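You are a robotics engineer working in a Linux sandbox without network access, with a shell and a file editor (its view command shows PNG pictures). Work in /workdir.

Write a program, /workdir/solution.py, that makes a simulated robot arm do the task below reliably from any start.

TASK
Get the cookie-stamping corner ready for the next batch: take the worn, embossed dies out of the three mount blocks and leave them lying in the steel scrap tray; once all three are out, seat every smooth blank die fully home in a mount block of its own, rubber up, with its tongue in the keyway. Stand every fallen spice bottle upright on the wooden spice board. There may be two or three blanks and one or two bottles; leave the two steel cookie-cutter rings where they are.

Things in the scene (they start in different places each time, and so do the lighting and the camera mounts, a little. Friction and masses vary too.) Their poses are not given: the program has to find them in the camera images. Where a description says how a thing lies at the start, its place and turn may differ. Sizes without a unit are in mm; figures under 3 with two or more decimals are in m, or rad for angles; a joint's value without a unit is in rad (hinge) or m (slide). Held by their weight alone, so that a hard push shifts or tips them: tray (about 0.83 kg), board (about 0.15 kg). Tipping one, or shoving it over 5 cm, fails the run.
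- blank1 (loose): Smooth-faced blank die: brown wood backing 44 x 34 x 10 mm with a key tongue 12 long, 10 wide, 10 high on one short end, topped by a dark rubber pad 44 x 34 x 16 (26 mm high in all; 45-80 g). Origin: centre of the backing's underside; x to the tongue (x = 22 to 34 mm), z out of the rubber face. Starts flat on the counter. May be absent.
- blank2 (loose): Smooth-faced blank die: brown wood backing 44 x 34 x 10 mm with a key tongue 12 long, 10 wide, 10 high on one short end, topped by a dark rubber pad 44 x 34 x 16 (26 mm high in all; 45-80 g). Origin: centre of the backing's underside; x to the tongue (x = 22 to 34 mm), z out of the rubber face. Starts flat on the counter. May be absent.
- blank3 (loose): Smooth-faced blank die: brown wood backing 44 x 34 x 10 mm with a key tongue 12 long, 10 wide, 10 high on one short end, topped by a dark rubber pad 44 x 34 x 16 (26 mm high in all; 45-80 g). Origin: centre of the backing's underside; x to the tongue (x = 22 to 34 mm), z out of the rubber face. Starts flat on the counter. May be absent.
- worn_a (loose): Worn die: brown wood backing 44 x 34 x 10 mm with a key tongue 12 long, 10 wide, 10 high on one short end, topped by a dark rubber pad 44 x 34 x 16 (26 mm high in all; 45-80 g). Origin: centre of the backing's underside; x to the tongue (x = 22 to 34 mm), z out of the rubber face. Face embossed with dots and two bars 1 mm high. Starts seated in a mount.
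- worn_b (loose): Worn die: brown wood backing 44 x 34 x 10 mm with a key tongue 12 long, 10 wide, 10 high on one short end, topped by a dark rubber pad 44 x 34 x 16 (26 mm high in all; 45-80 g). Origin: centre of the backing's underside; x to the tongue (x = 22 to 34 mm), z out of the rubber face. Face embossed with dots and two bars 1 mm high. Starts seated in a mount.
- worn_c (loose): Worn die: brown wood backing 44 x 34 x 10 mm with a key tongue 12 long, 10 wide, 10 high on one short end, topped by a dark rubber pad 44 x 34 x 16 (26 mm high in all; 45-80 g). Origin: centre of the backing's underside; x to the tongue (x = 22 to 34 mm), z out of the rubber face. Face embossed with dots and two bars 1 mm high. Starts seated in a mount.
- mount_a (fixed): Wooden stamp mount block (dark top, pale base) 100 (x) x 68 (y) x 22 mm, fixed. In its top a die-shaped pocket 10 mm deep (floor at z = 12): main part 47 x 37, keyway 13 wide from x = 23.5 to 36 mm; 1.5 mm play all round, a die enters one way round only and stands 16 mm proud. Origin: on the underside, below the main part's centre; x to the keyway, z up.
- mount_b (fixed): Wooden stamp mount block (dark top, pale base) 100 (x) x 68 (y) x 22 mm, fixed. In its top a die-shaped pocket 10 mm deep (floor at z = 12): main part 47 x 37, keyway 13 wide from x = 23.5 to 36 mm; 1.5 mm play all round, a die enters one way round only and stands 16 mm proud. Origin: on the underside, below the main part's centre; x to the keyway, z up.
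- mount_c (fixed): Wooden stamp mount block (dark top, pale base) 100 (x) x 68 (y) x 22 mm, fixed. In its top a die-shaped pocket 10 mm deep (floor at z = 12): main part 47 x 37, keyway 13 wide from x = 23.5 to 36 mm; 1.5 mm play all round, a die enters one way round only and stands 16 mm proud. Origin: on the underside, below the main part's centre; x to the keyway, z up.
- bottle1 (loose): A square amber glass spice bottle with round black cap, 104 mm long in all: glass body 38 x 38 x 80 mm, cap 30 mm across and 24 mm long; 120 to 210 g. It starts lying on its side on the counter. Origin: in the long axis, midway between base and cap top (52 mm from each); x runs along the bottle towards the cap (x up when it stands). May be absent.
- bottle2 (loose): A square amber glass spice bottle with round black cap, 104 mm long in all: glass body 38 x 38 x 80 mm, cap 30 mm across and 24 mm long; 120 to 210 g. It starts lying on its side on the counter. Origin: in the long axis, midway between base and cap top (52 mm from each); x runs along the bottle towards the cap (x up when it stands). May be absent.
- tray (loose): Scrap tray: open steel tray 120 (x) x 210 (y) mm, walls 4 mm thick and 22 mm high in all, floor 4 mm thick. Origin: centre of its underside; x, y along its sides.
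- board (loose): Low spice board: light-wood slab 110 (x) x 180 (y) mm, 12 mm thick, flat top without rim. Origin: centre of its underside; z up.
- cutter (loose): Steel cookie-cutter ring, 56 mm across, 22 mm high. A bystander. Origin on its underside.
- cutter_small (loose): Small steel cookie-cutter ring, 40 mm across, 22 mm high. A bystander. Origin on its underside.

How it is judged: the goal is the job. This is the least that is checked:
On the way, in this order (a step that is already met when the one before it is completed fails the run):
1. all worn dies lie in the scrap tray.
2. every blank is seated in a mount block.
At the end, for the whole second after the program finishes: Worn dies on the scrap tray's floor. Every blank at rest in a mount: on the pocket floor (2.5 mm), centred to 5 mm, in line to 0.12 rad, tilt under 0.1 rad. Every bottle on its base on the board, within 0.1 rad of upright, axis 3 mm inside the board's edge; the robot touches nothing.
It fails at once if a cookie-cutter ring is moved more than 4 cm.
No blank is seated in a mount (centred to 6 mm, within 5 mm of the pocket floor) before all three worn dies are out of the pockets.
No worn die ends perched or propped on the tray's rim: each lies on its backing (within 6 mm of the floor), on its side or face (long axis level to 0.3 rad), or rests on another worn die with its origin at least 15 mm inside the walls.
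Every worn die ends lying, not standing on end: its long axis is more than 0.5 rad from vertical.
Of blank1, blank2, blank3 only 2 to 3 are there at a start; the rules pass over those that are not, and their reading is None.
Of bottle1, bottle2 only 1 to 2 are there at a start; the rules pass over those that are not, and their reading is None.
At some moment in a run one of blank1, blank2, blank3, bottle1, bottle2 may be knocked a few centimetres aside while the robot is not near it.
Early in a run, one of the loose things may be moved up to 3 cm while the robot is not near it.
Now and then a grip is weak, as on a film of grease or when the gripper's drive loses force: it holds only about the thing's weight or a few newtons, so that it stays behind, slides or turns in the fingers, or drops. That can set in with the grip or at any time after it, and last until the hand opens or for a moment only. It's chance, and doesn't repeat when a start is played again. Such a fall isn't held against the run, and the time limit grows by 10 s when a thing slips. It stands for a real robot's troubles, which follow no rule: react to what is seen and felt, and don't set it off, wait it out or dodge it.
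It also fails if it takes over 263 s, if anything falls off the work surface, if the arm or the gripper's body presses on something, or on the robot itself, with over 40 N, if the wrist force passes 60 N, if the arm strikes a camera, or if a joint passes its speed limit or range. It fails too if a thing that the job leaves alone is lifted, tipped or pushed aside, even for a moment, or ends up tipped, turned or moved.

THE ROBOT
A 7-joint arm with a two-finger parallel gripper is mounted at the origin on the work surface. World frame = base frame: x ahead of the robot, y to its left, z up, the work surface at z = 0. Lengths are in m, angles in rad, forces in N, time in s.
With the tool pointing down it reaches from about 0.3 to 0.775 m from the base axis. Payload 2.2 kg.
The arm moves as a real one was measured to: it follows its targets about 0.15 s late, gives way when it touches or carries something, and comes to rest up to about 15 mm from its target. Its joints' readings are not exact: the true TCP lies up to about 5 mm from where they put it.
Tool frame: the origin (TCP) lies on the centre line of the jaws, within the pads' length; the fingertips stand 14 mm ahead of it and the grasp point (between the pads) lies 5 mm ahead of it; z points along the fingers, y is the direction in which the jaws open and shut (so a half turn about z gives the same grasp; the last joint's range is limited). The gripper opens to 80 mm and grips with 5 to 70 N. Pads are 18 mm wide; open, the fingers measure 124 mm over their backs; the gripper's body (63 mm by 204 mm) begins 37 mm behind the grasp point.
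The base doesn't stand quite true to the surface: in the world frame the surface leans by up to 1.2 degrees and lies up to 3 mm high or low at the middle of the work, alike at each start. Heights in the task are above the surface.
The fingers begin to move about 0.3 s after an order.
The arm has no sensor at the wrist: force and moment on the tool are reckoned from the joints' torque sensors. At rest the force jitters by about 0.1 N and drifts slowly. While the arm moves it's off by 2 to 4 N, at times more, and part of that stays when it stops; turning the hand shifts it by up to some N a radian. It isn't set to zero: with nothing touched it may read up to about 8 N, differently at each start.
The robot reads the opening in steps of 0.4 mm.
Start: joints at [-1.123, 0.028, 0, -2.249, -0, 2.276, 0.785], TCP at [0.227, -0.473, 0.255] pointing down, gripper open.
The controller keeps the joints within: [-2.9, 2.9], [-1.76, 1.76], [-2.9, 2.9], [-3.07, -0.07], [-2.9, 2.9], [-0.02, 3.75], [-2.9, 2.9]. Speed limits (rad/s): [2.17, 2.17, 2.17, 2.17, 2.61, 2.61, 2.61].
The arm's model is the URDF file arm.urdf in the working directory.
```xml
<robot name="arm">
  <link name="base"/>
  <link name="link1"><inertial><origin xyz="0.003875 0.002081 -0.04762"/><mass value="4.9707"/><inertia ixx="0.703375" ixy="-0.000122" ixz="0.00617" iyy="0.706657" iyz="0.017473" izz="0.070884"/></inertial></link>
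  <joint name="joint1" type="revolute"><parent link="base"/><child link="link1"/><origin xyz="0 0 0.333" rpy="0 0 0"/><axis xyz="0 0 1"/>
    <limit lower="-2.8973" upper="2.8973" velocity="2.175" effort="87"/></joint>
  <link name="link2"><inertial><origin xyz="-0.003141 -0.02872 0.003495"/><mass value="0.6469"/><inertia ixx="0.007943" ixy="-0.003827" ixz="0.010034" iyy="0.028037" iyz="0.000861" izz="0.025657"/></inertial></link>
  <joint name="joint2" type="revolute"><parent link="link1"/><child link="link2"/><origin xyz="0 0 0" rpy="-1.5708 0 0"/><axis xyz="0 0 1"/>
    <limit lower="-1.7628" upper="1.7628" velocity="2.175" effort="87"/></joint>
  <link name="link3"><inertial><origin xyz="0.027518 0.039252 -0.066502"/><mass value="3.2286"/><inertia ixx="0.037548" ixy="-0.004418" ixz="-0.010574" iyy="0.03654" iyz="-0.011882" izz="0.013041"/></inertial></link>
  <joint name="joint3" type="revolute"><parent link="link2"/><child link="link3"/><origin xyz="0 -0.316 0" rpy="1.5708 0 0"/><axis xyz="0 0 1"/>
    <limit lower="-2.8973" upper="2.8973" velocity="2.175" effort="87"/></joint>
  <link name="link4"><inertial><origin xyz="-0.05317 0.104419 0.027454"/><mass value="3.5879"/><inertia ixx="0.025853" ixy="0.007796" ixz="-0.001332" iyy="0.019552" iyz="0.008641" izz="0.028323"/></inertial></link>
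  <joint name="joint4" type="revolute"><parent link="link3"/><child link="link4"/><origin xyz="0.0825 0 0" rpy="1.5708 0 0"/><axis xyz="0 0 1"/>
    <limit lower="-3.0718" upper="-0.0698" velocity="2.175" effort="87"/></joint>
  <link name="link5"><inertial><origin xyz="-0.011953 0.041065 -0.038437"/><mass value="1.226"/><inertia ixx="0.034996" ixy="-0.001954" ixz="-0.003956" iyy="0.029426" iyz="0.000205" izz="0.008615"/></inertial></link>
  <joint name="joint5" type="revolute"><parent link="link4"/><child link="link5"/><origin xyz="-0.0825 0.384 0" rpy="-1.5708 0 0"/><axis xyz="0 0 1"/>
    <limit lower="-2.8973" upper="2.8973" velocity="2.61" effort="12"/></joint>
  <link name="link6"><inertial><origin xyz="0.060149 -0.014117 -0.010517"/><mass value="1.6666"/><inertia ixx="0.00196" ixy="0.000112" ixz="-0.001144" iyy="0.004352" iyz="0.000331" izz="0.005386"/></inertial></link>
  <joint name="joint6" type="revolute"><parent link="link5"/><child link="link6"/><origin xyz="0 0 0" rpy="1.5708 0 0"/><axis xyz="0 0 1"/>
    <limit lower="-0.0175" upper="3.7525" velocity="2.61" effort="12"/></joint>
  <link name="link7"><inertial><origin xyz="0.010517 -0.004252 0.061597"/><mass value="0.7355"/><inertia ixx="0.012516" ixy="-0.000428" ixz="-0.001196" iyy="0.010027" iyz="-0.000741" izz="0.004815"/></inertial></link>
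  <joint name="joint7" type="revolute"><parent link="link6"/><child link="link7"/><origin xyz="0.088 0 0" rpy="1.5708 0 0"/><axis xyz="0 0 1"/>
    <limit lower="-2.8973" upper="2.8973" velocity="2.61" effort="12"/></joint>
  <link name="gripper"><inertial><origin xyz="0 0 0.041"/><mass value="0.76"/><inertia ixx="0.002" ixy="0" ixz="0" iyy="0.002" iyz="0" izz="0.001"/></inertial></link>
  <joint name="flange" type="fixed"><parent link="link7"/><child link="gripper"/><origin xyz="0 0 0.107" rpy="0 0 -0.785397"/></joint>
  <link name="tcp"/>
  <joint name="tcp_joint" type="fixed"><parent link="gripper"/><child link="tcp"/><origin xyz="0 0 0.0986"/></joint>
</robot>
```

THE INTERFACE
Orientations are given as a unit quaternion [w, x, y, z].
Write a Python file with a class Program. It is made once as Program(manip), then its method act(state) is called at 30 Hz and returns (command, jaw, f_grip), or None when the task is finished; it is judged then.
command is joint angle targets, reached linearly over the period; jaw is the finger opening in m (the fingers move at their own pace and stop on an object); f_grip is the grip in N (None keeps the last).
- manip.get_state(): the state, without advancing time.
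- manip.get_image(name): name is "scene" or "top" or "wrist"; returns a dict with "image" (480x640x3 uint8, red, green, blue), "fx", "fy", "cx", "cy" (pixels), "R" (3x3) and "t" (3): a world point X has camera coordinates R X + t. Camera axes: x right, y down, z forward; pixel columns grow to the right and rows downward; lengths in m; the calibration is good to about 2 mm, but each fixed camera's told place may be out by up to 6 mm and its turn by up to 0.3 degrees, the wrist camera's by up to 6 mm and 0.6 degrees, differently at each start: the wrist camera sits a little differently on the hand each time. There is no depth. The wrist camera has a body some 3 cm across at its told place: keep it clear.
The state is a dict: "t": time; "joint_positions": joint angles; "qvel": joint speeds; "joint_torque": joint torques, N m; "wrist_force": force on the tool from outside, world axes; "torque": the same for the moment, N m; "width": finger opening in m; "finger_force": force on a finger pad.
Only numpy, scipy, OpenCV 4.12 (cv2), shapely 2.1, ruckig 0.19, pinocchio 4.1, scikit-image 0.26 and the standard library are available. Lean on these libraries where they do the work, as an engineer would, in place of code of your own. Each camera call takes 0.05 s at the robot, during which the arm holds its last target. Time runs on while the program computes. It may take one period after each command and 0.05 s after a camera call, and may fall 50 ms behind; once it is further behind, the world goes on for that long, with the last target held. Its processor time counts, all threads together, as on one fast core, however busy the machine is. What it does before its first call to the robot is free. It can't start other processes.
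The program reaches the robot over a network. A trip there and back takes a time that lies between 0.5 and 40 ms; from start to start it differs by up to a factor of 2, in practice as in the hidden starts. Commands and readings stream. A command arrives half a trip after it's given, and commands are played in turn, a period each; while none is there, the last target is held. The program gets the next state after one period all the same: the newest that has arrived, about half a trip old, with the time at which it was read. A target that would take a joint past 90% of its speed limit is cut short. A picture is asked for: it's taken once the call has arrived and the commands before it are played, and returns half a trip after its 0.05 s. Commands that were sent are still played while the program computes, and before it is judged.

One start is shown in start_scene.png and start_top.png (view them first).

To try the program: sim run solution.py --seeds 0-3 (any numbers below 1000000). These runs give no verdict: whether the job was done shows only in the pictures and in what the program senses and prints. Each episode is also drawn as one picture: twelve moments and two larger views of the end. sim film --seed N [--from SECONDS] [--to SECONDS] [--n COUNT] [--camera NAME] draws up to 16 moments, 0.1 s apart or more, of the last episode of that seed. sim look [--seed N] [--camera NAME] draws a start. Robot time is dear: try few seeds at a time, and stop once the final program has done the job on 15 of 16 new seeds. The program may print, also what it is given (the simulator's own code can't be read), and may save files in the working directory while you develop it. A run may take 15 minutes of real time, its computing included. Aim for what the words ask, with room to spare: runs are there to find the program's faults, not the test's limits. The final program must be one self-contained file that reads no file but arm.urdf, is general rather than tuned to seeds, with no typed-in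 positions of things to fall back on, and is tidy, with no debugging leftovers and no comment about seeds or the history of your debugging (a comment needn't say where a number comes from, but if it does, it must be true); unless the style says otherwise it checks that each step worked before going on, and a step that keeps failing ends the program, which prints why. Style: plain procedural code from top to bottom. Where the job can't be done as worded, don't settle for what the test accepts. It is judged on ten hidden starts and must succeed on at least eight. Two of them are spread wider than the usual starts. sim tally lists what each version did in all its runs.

View /workdir/start_scene.png

View /workdir/start_top.png

```bash
cd /workdir; ls -la; sim --help; sim run --help; sim look --help; sim film --help; nproc; python -V
```

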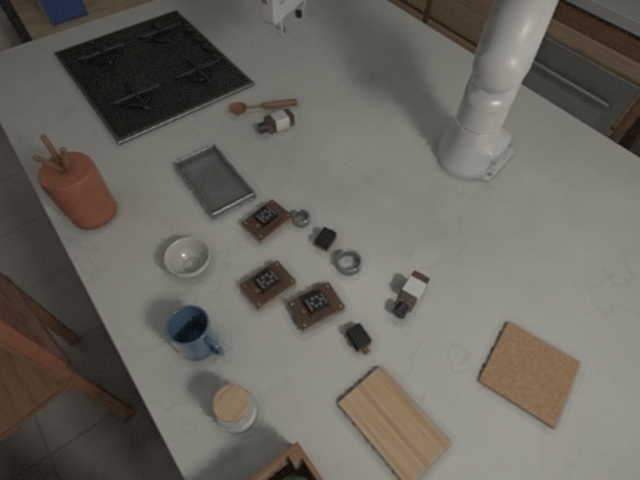

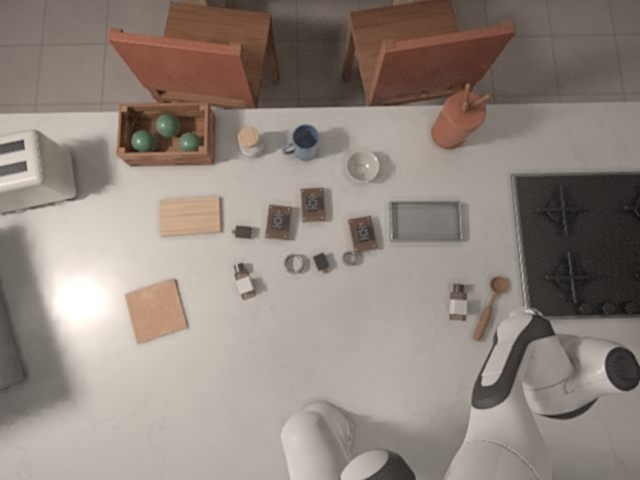

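```text
total 756
drwxr-xr-x  3 agent agent   4096 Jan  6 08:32 .
drwxr-xr-x 23 root  root    4096 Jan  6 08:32 ..
-rw-r--r--  1 agent agent   3571 Jan  1  1970 arm.urdf
drwxr-xr-x  2 agent agent   4096 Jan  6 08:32 pics
-rw-r--r--  1 agent agent 377008 Jan  1  1970 start_scene.png
-rw-r--r--  1 agent agent 373027 Jan  1  1970 start_top.png
usage: sim [-h] {run,look,film,tally} ...

positional arguments:
  {run,look,film,tally}

options:
  -h, --help            show this help message and exit
usage: sim run [-h] [--seeds SEEDS] [--film] program

positional arguments:
  program

options:
  -h, --help     show this help message and exit
  --seeds SEEDS
  --film
usage: sim look [-h] [--seed SEED] [--camera CAMERA]

options:
  -h, --help       show this help message and exit
  --seed SEED
  --camera CAMERA
usage: sim film [-h] [--seed SEED] [--from START] [--to STOP] [--n N]
                [--camera CAMERA]

options:
  -h, --help       show this help message and exit
  --seed SEED
  --from START
  --to STOP
  --n N
  --camera CAMERA
4
Python 3.13.15
```

```bash
cd /workdir; for s in 1 2 3 4 5 6 7 8; do sim look --seed $s --camera top; done; sim look --seed 1 --camera wrist; sim look --seed 1; ls pics; sim tally
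```

```text
picture: /workdir/pics/look_1.png
picture: /workdir/pics/look_2.png
picture: /workdir/pics/look_3.png
picture: /workdir/pics/look_4.png
picture: /workdir/pics/look_5.png
picture: /workdir/pics/look_6.png
picture: /workdir/pics/look_7.png
picture: /workdir/pics/look_8.png
picture: /workdir/pics/look_9.png
picture: /workdir/pics/look_10.png
look_1.png
look_10.png
look_2.png
look_3.png
look_4.png
look_5.png
look_6.png
look_7.png
look_8.png
look_9.png
no runs yet
```

```bash
cd /workdir; python -c "
import cv2,numpy as np
I=[cv2.imread(f'pics/look_{i}.png') for i in range(1,11)]
print([i.shape for i in I])
cv2.imwrite('m1.png',np.vstack([np.hstack(I[0:2]),np.hstack(I[2:4])]))
cv2.imwrite('m2.png',np.vstack([np.hstack(I[4:6]),np.hstack(I[6:8])]))
cv2.imwrite('m3.png',np.hstack(I[8:10]))
"; pip list 2>/dev/null
```

View /workdir/m1.png

View /workdir/m2.png

View /workdir/m3.png

```text
[(480, 640, 3), (480, 640, 3), (480, 640, 3), (480, 640, 3), (480, 640, 3), (480, 640, 3), (480, 640, 3), (480, 640, 3), (480, 640, 3), (480, 640, 3)]
```

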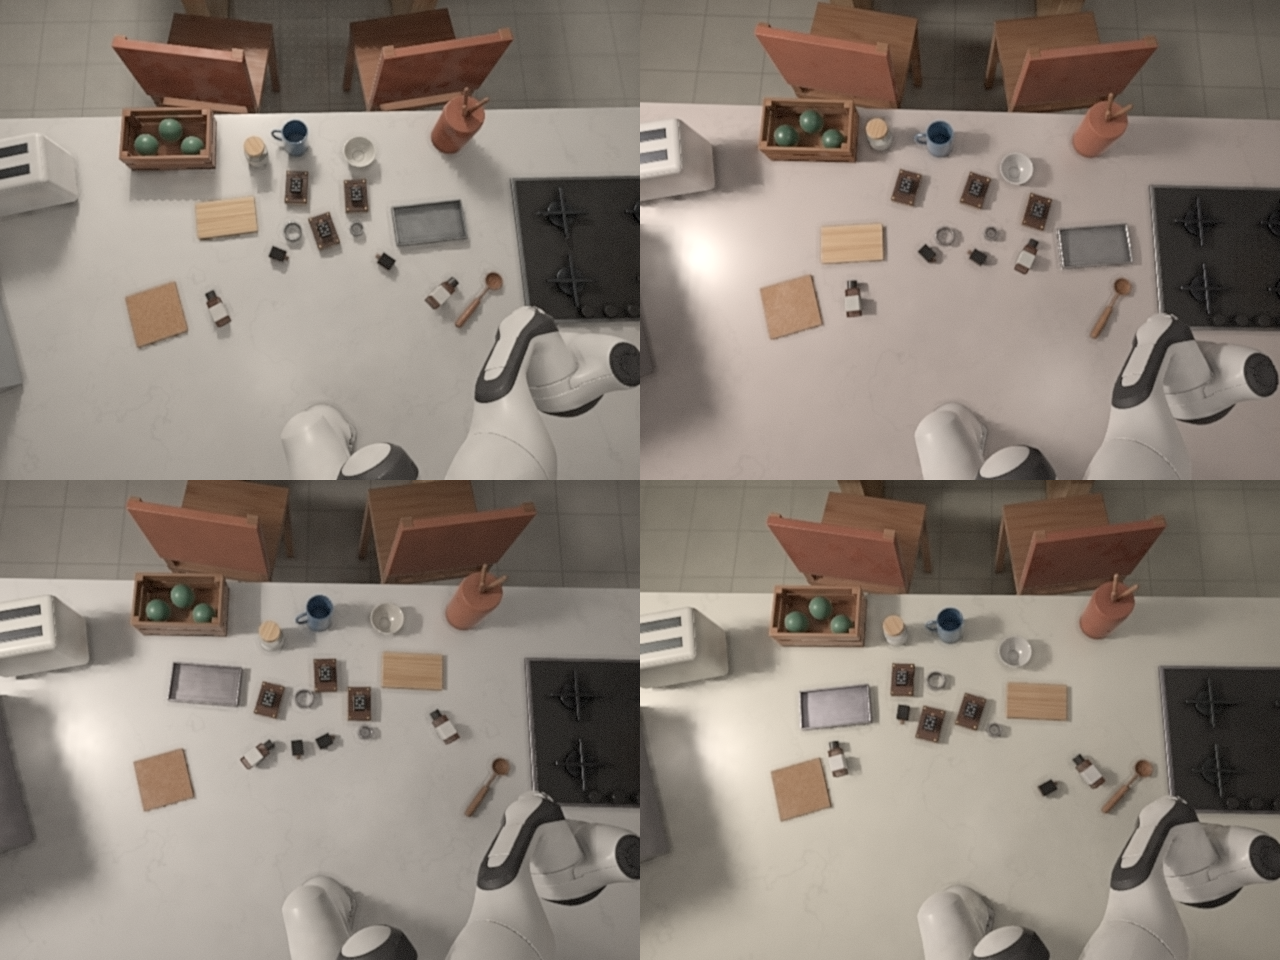

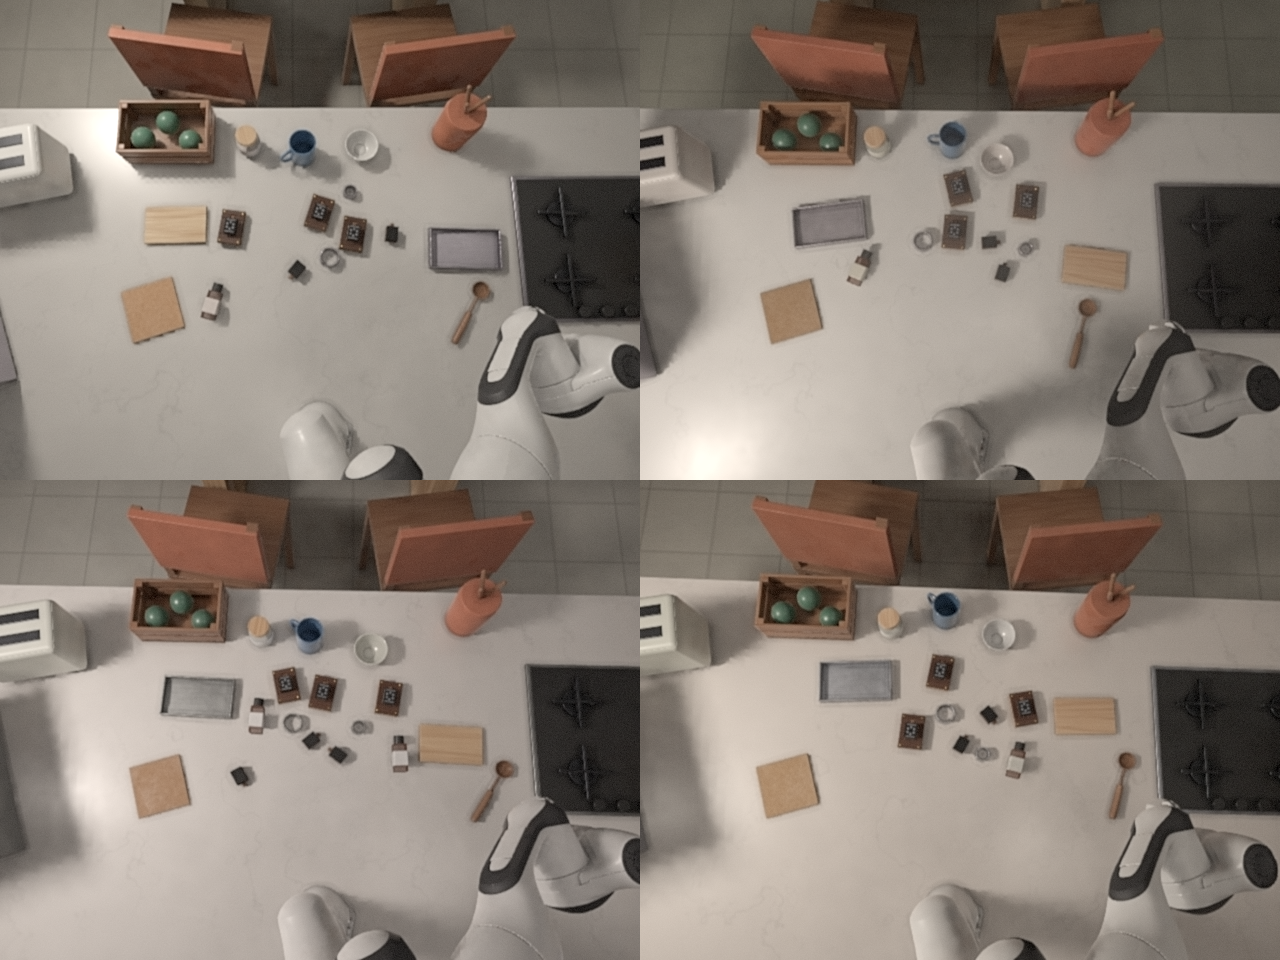

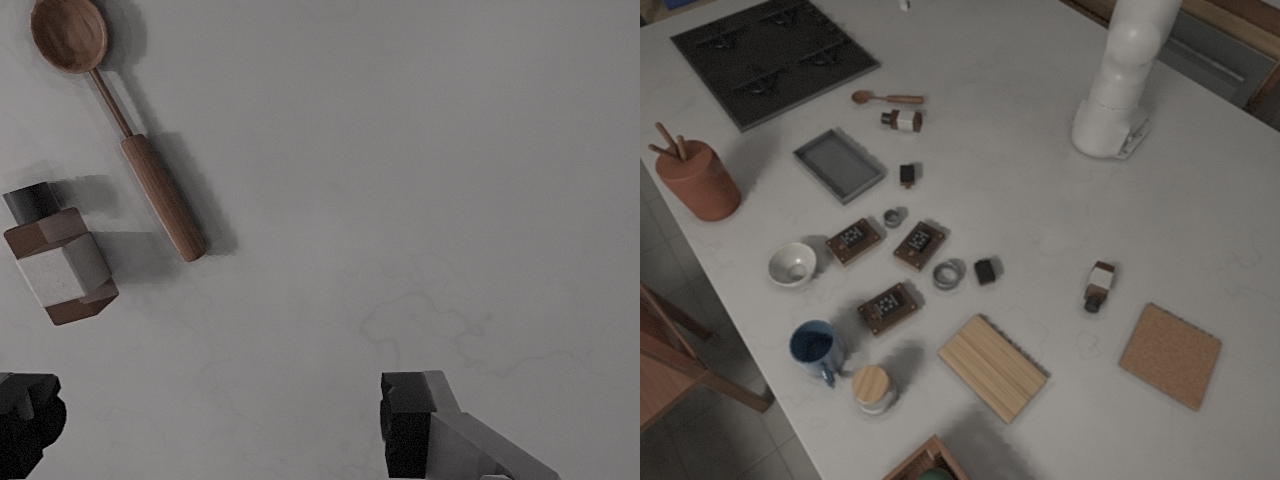

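```bash
mkdir -p /workdir/dev /workdir/data; cd /workdir; cat > dev/explore.py <<'EOF'
import numpy as np, pinocchio as pin, pickle, cv2, time
from scipy.spatial.transform import Rotation as Rot
M=pin.buildModelFromUrdf('arm.urdf'); D=M.createData(); F=M.getFrameId('tcp')
def fk(q):
    pin.framesForwardKinematics(M,D,np.asarray(q,float)); T=D.oMf[F]; return T.translation.copy(),T.rotation.copy()
def ik(p,R,q):
    q=np.array(q,float)
    for i in range(100):
        p0,R0=fk(q); e=np.r_[p-p0,pin.log3(R@R0.T)]
        if np.linalg.norm(e)<1e-6: break
        J=pin.computeFrameJacobian(M,D,q,F,pin.LOCAL_WORLD_ALIGNED)
        J[:,2]=0
        q+=np.clip(np.linalg.pinv(J,1e-4)@e,-.2,.2)
    return q
def down(a): return Rot.from_euler('z',a).as_matrix()@np.diag([1.,-1,-1])
class Program:
    def __init__(s,m): s.m=m; s.g=s.run(); s.log=[]; s.pics=[]
    def act(s,st):
        s.st=st
        r=next(s.g,None)
        if r is not None: s.log.append((st,r[0].copy(),r[1]))
        return r
    def snap(s,n):
        im=s.m.get_image(n); s.pics.append((n,im,s.m.get_state())); return im
    def go(s,q,T,w=1.0):
        q0=s.q.copy(); n=int(T*30)
        for i in range(1,n+1):
            u=i/n; s.q=q0+(q-q0)*(10*u**3-15*u**4+6*u**5); yield s.q,s.jaw,20
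        for i in range(int(w*30)): yield s.q,s.jaw,20
    def run(s):
        s.q=np.array(s.st['joint_positions']); s.jaw=.08
        print(s.st)
        for n in('top','scene','wrist'):
            im=s.snap(n); print(n,{k:v for k,v in im.items() if k!='image'}, -np.array(im['R']).T@im['t'])
        p,R=fk(s.q); print(p,R)
        print('cam in tool',R.T@(-np.array(im['R']).T@im['t']-p),R.T@np.array(im['R']).T)
        for (x,y,z,a) in [(.45,-.3,.25,0),(.5,-.1,.25,0),(.5,.1,.25,0),(.45,.3,.25,0),(.55,.08,.13,0),(.55,.08,.13,1.2),(.55,.08,.13,-1.2),(.55,-.1,.13,0),(.45,0,.1,0),(.45,.12,.1,0),(.35,-.33,.12,0)]:
            q=ik(np.array([x,y,z]),down(a),s.q)
            yield from s.go(q,1.6)
            p,R=fk(s.st['joint_positions']); print(np.round(p-[x,y,z],4),np.round(np.array(s.st['joint_positions'])-q,4),np.round(s.st['wrist_force'],1))
            s.snap('wrist')
        s.jaw=.034
        yield from s.go(q,.1); s.snap('wrist')
        s.jaw=0
        yield from s.go(q,.1); s.snap('wrist')
        pickle.dump((s.log,s.pics),open('data/explore.pkl','wb'))
EOF
sim run dev/explore.py --seeds 1; ls -la data
```

```text
seed 1: ran (33.11 s, 0.05 s of it while the program computed)
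  peaks (forces smoothed over 0.04 s; joint_speed as a share of its limit): {'wrist_N': 2.13, 'joint_speed': 0.83}
  printed:
    {'t': 0.0, 'joint_positions': array([-1.12309779e+00,  3.12199323e-02,  7.10975179e-05, -2.24821450e+00,
            3.61399137e-06,  2.27646746e+00,  7.85394483e-01]), 'qvel': array([-5.72734426e-04,  6.39030446e-05,  6.91765056e-04,  4.36107973e-04,
            1.95242233e-04,  6.31039250e-05,  3.10511002e-04]), 'joint_torque': array([  1.40120777, -30.99198165,   1.43557057,  20.71590869,
             0.50860533,   2.07260938,  -0.1143019 ]), 'wrist_force': array([-0.01879574, -4.86368684, -1.56041133]), 'torque': array([ 0.00221071,  0.00886791, -0.05731725]), 'finger_force': 0.0, 'width': 0.08036}
    top {'fx': 404.92391028453915, 'fy': 404.92391028453915, 'cx': 312.67481881988465, 'cy': 244.02747928308548, 'R': array([[-0.01983839, -0.99980059,  0.00228427],
           [-0.98286621,  0.01908351, -0.18332985],
           [ 0.18324971, -0.0058821 , -0.9830488 ]]), 't': array([0.03222313, 0.51138055, 1.11319729])} [0.29926484 0.0290057  1.18800498]
    scene {'fx': 429.8826430978844, 'fy': 429.8826430978844, 'cx': 316.11410257223764, 'cy': 240.45243742201205, 'R': array([[-0.77797389,  0.62828187,  0.00430408],
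           [ 0.53023893,  0.66021572, -0.53194162],
           [-0.33705089, -0.4115545 , -0.84677009]]), 't': array([ 0.37150173, -0.27357995,  1.12342145])} [0.81273159 0.40956314 0.80415215]
    wrist {'fx': 429.05609996442826, 'fy': 429.05609996442826, 'cx': 326.2542064651097, 'cy': 244.51540213152649, 'R': array([[-9.01159150e-01, -4.33488324e-01,  2.41689329e-04],
           [-4.10747797e-01,  8.54062849e-01,  3.19159673e-01],
           [-1.38558410e-01,  2.87514386e-01, -9.47700926e-01]]), 't': array([-0.0227842 ,  0.45510054,  0.50315554])} [ 0.23611578 -0.54322561  0.33159674]
    [ 0.22728627 -0.47320149  0.25314129] [[ 4.32954160e-01 -9.01415040e-01 -1.27346881e-03]
     [-9.01411056e-01 -4.32956033e-01  2.67980417e-03]
     [-2.96697179e-03 -1.23134996e-05 -9.99995598e-01]]
    cam in tool [ 0.06671051  0.02235734 -0.078654  ] [[ 5.89848221e-04 -9.48643600e-01 -3.16346285e-01]
     [ 9.99999793e-01  4.78648958e-04  4.29215813e-04]
     [-2.55754015e-04 -3.16346472e-01  9.48643686e-01]]
    [-0.0036  0.0022 -0.0013] [-0.0105 -0.0076  0.0101 -0.0127  0.      0.0007  0.0169] [ 1.6  0.5 -2.1]
    [ 0.0024 -0.0015 -0.0035] [-0.0106  0.0222  0.0086  0.0228  0.     -0.0224 -0.0231] [ 1.5 -0.1 -1. ]
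    [ 0.0026 -0.0001 -0.0036] [-0.0092  0.0222  0.008   0.0226  0.     -0.0224 -0.0228] [ 1.  -1.  -0.2]
    [-0.0029 -0.0023 -0.0018] [-0.0083 -0.0072  0.0077 -0.0148  0.      0.0073 -0.0225] [ 1.1 -0.6 -2.2]
    [-0.0043 -0.0006 -0.0011] [ 0.0182 -0.0037 -0.017  -0.0063  0.     -0.0102  0.0177] [1.2 1.2 0.1]
    [-0.0042 -0.0006 -0.0011] [ 0.0181 -0.0037 -0.017  -0.0062  0.     -0.0101  0.0183] [-1.4  3.1 -2.8]
    [-0.0041 -0.0011 -0.0011] [ 0.0167 -0.0037 -0.0164 -0.0062  0.0001 -0.0101 -0.0217] [-0.1 -5.4 -1.1]
    [-0.0045  0.0004 -0.0004] [ 0.016  -0.0069 -0.0158 -0.0101  0.     -0.0054  0.0179] [ 2.3 -2.4 -0.1]
    [ 0.0019 -0.0016 -0.0051] [-0.0047  0.0221  0.001   0.0208  0.0001 -0.0187 -0.0246] [ 3.1  0.7 -1.7]
    [-0.0029 -0.0018 -0.0003] [-0.0051 -0.0057  0.0028 -0.0106  0.      0.0047 -0.0239] [ 2.6  0.  -2. ]
    [ 0.0019 -0.0014 -0.006 ] [ 0.0183  0.0162 -0.0165 -0.0066  0.      0.0447  0.016 ] [ 2.2  0.9 -3.1]
seed 1 drawn, picture: /workdir/pics/film_1_1.png
1 run
total 14880
drwxr-xr-x 2 agent agent     4096 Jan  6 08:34 .
drwxr-xr-x 5 agent agent     4096 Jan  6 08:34 ..
-rw-r--r-- 1 agent agent 15228132 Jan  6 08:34 explore.pkl
```

```bash
cd /workdir; python -c "
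import cv2,numpy as np,pickle
log,P=pickle.load(open('data/explore.pkl','rb'))
I=[p[1]['image'][:,:,::-1] for p in P][3:]
print(len(I))
def sheet(I,c): 
    I=list(I)
    while len(I)%c: I.append(I[0]*0)
    return np.vstack([np.hstack(I[i:i+c]) for i in range(0,len(I),c)])
cv2.imwrite('m1.png',sheet(I[:6],2));cv2.imwrite('m2.png',sheet(I[7:],2))
cv2.imwrite('m3.png',cv2.resize(P[0][1]['image'][150:350,120:520,::-1],None,fx=4,fy=4,interpolation=cv2.INTER_CUBIC))
"
```

View /workdir/m1.png

View /workdir/m2.png

View /workdir/m3.png

```text
13
```

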